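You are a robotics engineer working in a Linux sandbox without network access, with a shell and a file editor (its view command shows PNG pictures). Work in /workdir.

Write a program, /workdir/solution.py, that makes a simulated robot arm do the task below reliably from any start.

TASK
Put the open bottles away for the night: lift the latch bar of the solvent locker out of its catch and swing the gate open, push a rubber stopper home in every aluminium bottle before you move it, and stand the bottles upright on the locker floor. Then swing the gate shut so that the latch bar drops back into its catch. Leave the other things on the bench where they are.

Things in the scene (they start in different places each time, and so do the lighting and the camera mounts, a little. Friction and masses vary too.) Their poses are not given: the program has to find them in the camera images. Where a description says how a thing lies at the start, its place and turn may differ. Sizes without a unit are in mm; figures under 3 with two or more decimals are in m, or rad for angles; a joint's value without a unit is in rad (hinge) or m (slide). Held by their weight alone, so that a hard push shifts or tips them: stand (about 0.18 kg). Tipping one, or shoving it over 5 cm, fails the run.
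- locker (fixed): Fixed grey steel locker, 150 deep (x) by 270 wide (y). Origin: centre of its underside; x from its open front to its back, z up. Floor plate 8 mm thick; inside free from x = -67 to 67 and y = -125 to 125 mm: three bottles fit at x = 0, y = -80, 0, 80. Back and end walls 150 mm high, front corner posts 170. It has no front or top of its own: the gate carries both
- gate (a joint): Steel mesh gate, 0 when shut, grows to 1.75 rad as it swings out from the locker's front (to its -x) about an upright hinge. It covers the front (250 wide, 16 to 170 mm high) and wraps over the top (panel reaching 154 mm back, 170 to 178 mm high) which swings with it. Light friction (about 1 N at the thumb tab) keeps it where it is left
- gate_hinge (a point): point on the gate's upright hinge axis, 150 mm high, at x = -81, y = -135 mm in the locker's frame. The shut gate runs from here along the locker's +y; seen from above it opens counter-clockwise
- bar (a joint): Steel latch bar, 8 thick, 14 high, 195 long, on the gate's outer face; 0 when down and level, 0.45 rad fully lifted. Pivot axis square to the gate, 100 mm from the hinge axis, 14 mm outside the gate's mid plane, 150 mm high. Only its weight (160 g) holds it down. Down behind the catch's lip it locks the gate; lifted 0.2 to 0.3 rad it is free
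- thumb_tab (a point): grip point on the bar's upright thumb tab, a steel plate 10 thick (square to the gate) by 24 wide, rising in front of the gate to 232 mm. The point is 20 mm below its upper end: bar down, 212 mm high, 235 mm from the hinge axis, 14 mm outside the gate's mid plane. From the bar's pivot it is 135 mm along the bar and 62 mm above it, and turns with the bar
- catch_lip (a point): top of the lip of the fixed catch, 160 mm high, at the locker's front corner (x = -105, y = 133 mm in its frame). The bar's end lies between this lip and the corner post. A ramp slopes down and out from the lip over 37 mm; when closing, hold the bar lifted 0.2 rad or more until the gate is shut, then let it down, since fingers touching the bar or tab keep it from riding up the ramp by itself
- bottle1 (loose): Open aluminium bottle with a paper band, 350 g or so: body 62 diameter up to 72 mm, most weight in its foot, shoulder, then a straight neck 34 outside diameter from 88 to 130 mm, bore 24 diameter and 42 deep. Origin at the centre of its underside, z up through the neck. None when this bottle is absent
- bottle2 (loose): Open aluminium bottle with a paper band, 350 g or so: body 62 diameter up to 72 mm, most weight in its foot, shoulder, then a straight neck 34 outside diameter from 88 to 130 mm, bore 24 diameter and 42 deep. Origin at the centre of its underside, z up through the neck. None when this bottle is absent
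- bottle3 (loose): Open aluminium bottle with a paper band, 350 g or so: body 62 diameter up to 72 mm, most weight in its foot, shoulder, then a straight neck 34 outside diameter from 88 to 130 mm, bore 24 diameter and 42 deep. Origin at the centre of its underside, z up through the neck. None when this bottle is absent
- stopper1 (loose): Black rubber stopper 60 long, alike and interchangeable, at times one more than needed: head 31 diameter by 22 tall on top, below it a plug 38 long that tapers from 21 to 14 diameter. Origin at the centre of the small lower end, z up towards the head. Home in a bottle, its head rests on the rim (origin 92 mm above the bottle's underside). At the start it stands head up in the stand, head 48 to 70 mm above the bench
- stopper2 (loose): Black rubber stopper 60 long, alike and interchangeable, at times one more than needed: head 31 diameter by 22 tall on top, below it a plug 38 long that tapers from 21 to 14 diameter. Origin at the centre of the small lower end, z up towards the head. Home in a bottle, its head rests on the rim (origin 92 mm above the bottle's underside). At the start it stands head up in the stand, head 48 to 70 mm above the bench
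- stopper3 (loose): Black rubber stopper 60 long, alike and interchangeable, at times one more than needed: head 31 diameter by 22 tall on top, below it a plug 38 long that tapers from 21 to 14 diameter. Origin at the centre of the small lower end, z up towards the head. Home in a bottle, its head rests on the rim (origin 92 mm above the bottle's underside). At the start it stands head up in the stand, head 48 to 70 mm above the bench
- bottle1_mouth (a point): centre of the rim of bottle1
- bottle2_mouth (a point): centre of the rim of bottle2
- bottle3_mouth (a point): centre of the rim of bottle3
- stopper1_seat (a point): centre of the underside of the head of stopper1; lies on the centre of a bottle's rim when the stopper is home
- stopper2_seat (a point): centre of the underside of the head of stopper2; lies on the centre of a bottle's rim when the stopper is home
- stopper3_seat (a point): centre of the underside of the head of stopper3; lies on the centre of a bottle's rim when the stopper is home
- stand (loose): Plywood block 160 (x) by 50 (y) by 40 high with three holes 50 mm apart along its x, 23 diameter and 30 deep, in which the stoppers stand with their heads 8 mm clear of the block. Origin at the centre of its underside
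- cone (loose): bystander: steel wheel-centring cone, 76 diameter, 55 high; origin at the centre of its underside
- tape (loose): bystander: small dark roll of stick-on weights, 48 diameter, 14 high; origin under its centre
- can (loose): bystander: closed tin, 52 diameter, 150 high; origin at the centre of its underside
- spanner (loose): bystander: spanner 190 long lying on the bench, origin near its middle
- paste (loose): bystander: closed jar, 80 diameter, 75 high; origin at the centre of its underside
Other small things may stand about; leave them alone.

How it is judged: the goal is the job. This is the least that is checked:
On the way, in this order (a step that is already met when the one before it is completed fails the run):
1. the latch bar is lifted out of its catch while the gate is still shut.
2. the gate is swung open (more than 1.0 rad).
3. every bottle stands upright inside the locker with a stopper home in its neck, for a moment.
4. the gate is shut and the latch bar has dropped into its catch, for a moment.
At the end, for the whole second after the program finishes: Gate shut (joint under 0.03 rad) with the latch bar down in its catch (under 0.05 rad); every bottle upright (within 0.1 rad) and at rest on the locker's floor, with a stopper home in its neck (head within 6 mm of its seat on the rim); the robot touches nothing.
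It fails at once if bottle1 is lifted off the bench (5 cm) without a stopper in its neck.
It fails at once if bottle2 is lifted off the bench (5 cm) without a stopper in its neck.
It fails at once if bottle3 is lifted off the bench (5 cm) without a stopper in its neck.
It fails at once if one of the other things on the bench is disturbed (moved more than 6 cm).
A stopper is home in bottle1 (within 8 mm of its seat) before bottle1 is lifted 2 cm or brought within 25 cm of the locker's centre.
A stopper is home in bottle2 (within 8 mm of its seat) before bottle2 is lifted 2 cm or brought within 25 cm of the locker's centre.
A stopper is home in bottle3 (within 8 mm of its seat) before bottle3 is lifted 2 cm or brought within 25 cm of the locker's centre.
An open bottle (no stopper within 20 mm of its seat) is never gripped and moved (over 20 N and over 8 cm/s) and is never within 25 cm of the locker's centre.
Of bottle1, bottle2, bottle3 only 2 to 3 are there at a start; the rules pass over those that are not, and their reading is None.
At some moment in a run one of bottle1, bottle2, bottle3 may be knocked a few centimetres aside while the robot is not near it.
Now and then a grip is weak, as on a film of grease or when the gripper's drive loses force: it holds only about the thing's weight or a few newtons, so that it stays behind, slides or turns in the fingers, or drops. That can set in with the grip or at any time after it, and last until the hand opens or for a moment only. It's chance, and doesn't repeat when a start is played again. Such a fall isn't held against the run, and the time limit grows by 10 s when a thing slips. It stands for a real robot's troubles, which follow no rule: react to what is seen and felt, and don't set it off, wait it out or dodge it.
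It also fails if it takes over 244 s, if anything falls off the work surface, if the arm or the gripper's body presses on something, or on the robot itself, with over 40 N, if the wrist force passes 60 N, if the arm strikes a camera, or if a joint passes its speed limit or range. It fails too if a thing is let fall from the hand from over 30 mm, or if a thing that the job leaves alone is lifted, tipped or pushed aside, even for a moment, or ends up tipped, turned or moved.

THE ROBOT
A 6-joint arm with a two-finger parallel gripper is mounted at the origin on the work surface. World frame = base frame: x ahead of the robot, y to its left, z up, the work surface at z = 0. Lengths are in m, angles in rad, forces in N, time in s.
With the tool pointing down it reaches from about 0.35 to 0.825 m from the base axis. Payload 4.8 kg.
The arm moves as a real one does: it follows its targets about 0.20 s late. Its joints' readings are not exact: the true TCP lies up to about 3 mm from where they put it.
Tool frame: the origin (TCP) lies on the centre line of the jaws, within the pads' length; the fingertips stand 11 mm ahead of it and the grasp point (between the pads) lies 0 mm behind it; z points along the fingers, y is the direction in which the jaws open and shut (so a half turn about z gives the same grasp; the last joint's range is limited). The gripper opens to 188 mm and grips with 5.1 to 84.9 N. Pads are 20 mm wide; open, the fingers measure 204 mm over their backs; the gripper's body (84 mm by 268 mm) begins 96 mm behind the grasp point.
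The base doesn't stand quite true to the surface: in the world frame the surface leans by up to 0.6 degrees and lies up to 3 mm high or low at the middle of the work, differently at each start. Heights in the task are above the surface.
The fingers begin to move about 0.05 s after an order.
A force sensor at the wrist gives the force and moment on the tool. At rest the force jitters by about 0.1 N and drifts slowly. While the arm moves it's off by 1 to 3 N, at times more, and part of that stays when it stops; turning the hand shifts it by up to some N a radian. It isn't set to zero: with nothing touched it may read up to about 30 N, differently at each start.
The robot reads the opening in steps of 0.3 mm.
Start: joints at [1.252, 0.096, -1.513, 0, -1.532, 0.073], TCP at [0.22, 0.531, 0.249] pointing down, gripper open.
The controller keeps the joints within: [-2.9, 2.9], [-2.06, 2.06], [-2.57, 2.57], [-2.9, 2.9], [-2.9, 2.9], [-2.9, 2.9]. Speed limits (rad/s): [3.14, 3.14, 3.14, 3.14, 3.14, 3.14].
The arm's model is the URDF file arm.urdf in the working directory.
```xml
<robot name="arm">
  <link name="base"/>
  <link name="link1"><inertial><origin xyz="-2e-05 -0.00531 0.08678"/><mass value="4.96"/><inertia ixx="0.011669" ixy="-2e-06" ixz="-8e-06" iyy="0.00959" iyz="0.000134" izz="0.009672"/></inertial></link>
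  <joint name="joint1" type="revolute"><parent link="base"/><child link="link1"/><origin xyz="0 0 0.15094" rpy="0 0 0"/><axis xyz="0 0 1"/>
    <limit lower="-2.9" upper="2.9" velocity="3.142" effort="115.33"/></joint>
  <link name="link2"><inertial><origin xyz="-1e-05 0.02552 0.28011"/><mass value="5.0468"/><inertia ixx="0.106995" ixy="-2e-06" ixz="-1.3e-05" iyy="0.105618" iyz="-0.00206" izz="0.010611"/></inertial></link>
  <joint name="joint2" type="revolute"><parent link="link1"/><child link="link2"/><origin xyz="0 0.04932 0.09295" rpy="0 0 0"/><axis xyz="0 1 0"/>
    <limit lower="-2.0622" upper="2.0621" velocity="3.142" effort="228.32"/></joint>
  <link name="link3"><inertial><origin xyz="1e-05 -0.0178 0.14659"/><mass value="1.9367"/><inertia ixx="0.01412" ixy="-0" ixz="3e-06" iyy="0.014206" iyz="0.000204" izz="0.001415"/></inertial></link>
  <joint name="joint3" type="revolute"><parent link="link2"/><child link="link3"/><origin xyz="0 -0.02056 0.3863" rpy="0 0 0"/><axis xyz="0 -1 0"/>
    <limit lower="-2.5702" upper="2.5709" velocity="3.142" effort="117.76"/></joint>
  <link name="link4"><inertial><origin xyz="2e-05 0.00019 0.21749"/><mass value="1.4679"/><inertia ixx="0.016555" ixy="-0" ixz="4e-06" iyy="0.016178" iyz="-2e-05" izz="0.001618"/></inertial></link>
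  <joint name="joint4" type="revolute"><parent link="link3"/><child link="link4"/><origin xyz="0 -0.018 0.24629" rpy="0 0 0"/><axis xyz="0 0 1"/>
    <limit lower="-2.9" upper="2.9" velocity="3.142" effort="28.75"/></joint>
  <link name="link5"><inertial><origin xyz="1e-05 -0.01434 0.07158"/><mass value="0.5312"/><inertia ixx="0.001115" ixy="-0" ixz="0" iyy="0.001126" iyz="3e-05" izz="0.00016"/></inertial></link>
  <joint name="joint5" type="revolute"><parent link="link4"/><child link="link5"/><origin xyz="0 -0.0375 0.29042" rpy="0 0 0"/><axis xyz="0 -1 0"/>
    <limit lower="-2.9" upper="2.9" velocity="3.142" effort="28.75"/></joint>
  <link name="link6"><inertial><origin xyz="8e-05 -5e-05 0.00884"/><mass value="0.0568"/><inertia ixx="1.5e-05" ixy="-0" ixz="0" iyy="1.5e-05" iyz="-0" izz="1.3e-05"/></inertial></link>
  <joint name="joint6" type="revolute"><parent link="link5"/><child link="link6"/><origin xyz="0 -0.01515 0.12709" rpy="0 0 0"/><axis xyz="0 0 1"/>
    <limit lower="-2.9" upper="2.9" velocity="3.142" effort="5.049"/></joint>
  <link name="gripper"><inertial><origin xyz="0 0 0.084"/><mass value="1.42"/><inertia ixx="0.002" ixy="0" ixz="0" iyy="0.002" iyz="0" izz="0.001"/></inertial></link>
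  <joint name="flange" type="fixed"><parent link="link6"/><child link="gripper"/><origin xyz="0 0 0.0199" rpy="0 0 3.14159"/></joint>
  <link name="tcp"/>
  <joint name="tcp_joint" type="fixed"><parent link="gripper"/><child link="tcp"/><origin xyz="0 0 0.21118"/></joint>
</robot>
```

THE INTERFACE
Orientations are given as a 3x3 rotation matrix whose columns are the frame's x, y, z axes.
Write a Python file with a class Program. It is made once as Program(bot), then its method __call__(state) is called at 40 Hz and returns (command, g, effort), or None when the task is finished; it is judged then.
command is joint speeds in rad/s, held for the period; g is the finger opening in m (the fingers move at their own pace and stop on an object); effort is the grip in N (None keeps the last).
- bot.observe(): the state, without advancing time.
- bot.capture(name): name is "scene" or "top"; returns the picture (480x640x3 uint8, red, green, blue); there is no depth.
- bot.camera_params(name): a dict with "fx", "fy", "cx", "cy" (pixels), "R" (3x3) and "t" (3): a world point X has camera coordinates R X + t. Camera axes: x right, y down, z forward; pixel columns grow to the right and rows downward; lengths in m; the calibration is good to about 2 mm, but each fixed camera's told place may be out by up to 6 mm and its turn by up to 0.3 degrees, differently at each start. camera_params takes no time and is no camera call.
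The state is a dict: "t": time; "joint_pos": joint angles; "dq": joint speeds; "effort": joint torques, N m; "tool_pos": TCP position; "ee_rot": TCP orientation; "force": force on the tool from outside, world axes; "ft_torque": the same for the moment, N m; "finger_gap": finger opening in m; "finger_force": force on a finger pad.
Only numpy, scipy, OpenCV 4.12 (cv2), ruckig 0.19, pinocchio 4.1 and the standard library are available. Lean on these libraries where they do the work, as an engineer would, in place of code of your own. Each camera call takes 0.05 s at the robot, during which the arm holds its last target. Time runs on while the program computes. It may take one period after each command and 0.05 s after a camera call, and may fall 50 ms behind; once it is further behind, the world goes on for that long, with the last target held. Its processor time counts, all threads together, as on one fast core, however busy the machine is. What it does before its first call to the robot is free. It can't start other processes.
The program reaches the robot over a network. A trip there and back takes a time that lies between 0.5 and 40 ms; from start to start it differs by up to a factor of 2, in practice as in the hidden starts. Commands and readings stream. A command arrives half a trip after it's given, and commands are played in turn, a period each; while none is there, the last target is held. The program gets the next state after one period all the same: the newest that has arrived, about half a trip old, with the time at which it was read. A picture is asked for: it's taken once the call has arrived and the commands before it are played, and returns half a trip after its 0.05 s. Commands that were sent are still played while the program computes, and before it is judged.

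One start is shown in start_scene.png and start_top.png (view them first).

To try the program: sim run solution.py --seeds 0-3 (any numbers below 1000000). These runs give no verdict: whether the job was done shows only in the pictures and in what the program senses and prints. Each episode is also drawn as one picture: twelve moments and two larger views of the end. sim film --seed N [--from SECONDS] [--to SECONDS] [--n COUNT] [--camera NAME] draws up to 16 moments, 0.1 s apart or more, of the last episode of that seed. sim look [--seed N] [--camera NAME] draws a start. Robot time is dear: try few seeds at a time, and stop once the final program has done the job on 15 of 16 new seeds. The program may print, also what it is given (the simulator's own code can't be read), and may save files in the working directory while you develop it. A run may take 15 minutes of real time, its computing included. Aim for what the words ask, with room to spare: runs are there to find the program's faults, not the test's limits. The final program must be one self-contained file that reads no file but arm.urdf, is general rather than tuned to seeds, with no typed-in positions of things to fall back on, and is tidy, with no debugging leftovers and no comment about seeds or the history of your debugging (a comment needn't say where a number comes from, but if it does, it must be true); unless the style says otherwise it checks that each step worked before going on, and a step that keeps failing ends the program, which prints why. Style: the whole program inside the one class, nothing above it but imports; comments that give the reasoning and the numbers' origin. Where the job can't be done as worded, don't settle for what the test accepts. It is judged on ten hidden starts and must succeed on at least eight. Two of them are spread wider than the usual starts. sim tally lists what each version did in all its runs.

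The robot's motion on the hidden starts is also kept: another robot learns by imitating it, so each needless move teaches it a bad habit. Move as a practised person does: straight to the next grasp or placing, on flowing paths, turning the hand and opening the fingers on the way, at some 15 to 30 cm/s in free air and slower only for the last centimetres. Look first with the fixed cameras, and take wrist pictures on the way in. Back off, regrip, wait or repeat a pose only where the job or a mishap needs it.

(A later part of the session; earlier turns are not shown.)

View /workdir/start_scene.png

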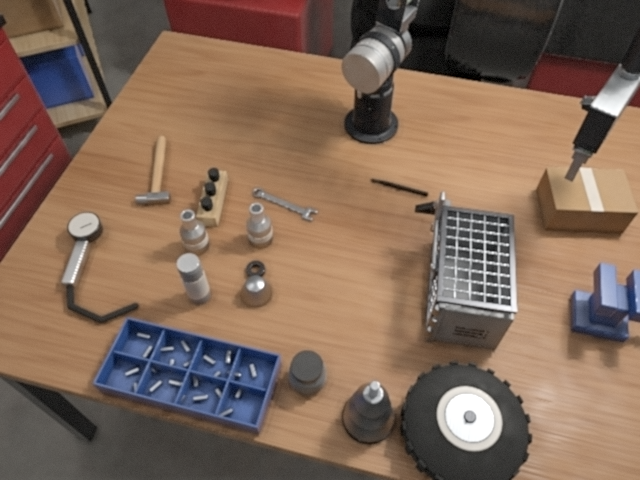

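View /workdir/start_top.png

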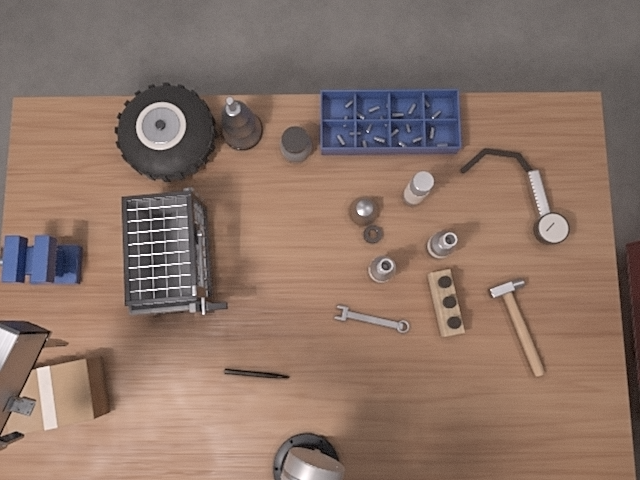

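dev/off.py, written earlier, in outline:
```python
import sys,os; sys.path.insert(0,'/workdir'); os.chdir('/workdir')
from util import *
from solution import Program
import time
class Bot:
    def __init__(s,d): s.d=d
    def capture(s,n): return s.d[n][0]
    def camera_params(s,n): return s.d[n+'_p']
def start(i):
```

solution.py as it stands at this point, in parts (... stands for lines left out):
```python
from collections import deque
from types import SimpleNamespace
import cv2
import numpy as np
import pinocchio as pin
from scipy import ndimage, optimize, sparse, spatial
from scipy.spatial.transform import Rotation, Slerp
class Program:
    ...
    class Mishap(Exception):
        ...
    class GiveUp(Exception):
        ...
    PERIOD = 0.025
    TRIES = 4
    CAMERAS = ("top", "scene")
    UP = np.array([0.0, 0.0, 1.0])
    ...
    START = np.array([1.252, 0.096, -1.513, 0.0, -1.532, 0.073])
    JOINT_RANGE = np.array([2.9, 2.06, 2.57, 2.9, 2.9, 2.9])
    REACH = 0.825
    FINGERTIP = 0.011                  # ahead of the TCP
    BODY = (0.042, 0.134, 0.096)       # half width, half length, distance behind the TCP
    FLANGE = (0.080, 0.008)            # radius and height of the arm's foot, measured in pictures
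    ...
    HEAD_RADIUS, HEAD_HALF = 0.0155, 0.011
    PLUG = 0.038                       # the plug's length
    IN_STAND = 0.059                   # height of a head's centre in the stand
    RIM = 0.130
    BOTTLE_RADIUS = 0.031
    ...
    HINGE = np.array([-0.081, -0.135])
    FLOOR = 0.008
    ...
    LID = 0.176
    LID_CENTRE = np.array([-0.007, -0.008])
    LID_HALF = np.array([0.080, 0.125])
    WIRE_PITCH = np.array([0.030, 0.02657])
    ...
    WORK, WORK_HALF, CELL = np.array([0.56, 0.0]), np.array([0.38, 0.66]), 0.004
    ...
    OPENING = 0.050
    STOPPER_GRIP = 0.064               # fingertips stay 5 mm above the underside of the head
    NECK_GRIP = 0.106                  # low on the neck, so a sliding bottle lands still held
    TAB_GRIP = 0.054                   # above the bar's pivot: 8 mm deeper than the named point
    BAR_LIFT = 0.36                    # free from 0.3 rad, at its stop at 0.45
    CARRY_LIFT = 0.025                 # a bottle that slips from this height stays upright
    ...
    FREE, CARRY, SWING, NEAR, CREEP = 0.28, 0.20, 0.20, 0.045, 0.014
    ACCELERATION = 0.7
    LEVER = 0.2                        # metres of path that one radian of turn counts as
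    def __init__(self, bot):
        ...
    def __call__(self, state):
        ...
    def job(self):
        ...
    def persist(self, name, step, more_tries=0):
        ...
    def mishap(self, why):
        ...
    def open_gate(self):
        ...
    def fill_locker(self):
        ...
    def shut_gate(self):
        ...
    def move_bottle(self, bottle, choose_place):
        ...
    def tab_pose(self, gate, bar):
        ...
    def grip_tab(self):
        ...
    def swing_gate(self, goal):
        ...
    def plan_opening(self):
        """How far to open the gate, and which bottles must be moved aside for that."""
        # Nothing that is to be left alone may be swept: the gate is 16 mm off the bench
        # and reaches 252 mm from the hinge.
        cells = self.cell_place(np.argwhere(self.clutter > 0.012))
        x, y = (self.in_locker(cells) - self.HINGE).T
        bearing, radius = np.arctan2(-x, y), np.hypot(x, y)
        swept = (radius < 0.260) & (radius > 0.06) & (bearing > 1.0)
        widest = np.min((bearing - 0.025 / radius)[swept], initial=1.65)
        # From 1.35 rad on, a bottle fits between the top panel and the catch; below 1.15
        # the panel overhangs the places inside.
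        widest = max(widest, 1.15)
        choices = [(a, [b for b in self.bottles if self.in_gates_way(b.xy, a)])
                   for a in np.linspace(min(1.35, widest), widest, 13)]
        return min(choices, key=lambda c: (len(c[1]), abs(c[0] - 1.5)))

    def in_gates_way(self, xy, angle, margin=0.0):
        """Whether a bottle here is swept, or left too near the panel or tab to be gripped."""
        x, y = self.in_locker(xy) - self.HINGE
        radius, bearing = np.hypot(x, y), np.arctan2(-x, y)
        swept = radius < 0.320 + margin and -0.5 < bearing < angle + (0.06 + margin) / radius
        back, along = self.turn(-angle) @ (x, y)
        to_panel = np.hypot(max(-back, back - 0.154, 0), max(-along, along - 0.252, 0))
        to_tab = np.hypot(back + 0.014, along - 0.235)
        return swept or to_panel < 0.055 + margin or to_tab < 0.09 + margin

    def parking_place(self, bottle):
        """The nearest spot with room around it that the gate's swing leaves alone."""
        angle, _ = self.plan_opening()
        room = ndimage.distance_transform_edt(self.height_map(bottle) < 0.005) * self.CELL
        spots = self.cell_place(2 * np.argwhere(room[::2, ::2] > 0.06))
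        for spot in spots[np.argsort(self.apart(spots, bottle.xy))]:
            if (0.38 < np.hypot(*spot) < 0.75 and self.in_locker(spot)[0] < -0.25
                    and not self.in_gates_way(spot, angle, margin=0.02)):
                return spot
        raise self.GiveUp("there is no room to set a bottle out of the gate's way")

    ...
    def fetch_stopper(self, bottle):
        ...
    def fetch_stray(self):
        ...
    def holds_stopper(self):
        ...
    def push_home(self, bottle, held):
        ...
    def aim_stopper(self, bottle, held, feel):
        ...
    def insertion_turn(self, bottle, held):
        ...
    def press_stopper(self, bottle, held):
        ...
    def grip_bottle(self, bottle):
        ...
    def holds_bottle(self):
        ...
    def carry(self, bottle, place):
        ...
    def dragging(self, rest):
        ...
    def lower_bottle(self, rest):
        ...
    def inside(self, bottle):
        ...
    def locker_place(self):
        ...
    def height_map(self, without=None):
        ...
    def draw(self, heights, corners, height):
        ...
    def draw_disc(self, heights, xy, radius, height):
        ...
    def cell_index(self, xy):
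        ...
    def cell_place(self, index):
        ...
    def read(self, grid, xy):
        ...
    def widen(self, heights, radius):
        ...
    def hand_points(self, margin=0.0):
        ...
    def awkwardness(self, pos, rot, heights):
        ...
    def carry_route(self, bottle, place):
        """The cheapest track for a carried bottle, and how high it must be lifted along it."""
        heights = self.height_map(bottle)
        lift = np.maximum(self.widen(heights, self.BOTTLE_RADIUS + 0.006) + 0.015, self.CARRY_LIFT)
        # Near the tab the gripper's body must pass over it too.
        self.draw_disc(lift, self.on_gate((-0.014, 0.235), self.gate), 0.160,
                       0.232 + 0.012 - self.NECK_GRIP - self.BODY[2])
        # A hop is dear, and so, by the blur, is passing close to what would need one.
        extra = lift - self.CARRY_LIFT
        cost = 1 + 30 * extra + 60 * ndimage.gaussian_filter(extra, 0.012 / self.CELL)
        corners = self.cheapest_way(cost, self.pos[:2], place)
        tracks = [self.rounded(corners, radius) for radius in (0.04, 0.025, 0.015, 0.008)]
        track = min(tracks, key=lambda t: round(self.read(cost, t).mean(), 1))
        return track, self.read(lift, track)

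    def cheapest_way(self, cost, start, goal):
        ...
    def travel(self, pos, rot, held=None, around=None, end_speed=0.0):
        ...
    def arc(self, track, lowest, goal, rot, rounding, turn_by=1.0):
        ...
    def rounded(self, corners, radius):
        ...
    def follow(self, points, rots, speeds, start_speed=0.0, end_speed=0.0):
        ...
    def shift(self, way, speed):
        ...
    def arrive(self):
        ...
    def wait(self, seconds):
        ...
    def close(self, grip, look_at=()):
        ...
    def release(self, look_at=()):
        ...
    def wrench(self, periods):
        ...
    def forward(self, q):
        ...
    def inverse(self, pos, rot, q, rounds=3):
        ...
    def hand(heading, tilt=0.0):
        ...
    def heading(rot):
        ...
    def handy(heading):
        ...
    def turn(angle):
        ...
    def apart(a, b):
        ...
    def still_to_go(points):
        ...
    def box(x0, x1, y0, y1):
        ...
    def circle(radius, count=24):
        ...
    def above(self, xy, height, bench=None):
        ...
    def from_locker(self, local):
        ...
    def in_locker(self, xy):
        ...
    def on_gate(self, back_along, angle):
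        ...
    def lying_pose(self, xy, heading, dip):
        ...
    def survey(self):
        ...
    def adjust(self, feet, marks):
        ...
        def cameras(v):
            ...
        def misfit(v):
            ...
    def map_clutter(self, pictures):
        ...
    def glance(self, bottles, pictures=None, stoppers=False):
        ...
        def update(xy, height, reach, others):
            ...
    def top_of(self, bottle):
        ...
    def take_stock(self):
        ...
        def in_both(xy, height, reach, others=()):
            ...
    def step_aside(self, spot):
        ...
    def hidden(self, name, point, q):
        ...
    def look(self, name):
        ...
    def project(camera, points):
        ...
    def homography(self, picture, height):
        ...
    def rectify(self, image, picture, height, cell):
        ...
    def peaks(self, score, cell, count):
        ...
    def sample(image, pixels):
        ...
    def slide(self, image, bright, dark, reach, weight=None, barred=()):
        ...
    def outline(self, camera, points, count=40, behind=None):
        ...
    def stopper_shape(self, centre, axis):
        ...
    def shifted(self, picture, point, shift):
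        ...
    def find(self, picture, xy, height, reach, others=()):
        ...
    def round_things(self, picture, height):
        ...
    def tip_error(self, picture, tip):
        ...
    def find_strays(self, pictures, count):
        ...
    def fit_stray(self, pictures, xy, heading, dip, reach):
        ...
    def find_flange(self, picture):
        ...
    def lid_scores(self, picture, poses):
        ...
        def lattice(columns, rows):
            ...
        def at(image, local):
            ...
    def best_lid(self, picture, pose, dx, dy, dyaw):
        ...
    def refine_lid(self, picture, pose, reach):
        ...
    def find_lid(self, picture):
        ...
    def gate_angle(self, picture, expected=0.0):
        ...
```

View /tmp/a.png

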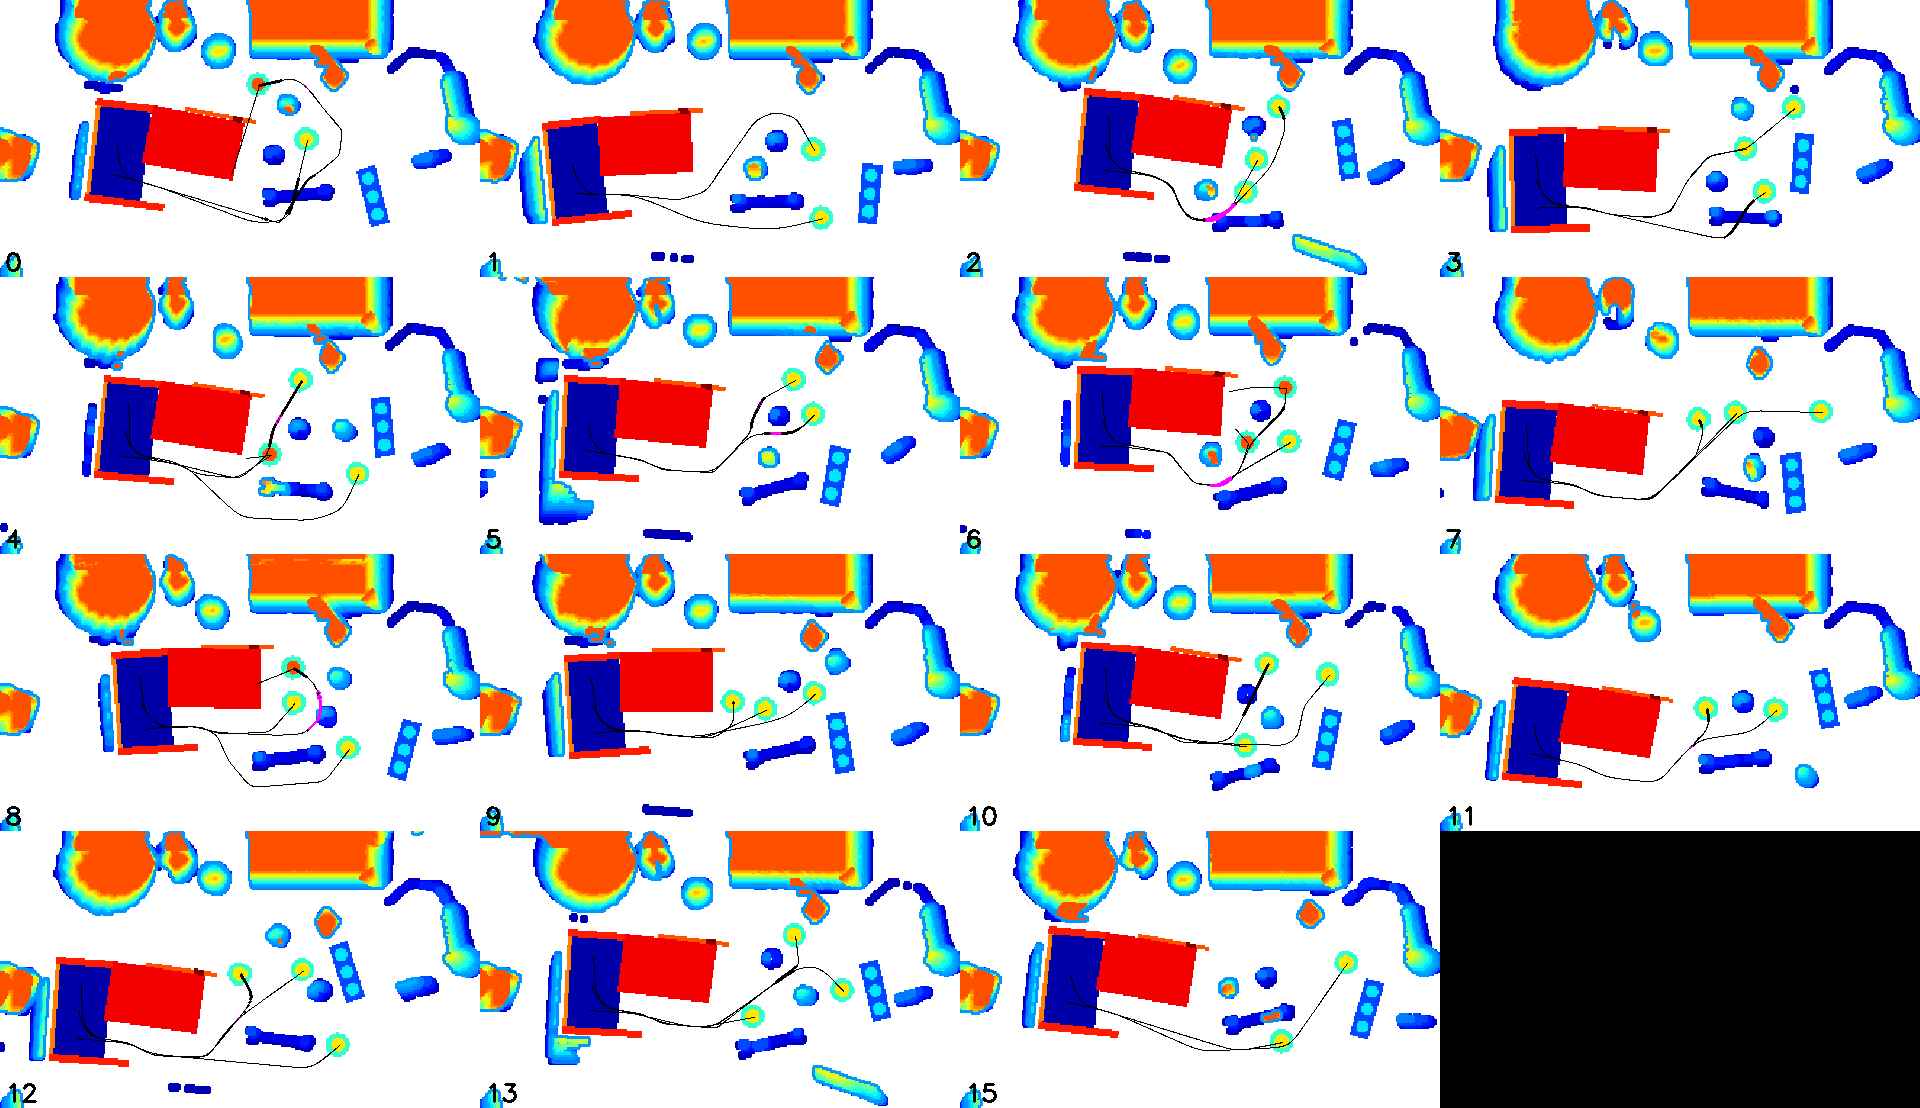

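```bash
cd /workdir; python3 - <<'E'
s=open('solution.py').read()
def rep(a,b):
    global s
    assert s.count(a)==1,a
    s=s.replace(a,b)
rep('''        extra = lift - self.CARRY_LIFT
        cost = 1 + 30 * extra + 60 * ndimage.gaussian_filter(extra, 0.012 / self.CELL)
''','''        hop = ((lift - self.CARRY_LIFT) / 0.06) ** 2
        cost = 1 + hop + 2 * ndimage.gaussian_filter(hop, 0.012 / self.CELL)
''')
rep("# A hop is dear, and so, by the blur, is passing close to what would need one.","# A high hop is dear, and so, by the blur, is passing close to what would need one.")
rep('''        # and reaches 252 mm from the hinge.
''','''        # and reaches 252 mm from the hinge, the bar 143 mm and 285 mm.
''')
rep('''        swept = (radius < 0.260) & (radius > 0.06) & (bearing > 1.0)
        widest = np.min((bearing - 0.025 / radius)[swept], initial=1.65)''','''        reach = np.where(self.read(self.clutter, cells) > 0.135, 0.295, 0.260)
        swept = (radius < reach) & (radius > 0.1) & (bearing > 1.0)
        widest = np.min((bearing - 0.025 / radius)[swept], initial=1.70)''')
rep("[b for b in self.bottles if self.in_gates_way(b.xy, a)])\n","[b for b in self.bottles if self.in_gates_way(b.xy, a, 0.012 * b.stoppered)])\n")
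rep("radius < 0.320 + margin","radius < 0.298 + margin")
rep("to_panel < 0.055","to_panel < 0.048")
rep('''"""The nearest spot with room around it that the gate's swing leaves alone."""''','''"""A spot with room around it that the gate's swing leaves alone, as little out of
        the way to the locker's entrance as can be."""''')
rep('''room[::2, ::2] > 0.06))
        for spot in spots[np.argsort(self.apart(spots, bottle.xy))]:
            if (0.38 < np.hypot(*spot) < 0.75 and self.in_locker(spot)[0] < -0.25
                    and not self.in_gates_way(spot, angle, margin=0.02)):''','''room[::2, ::2] > 0.05))
        way = self.apart(spots, bottle.xy) + self.apart(spots, self.from_locker((-0.3, 0.1)))
        for spot in spots[np.argsort(way)]:
            if (0.35 < np.hypot(*spot) < 0.75 and self.in_locker(spot)[0] < -0.2
                    and not self.in_gates_way(spot, angle, margin=0.025)):''')
open('solution.py','w').write(s)
E
cd dev; python3 - <<'E'
from off import *
d=load(14);p=Program(Bot(d)); p.state=d['state']
try: p.survey()
except Exception as e: print(e)
P=p.first_pictures
for xy in p.round_things(P['top'],p.IN_STAND): print(xy,[round(p.find(P[n],xy,p.IN_STAND,r)[1],2) for n,r in(('top',.004),('scene',.012))])
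print(p.stoppers)
E
```

```text
Traceback (most recent call last):
  File "<stdin>", line 1, in <module>
  File "/workdir/dev/off.py", line 2, in <module>
    from util import *
ModuleNotFoundError: No module named 'util'
```

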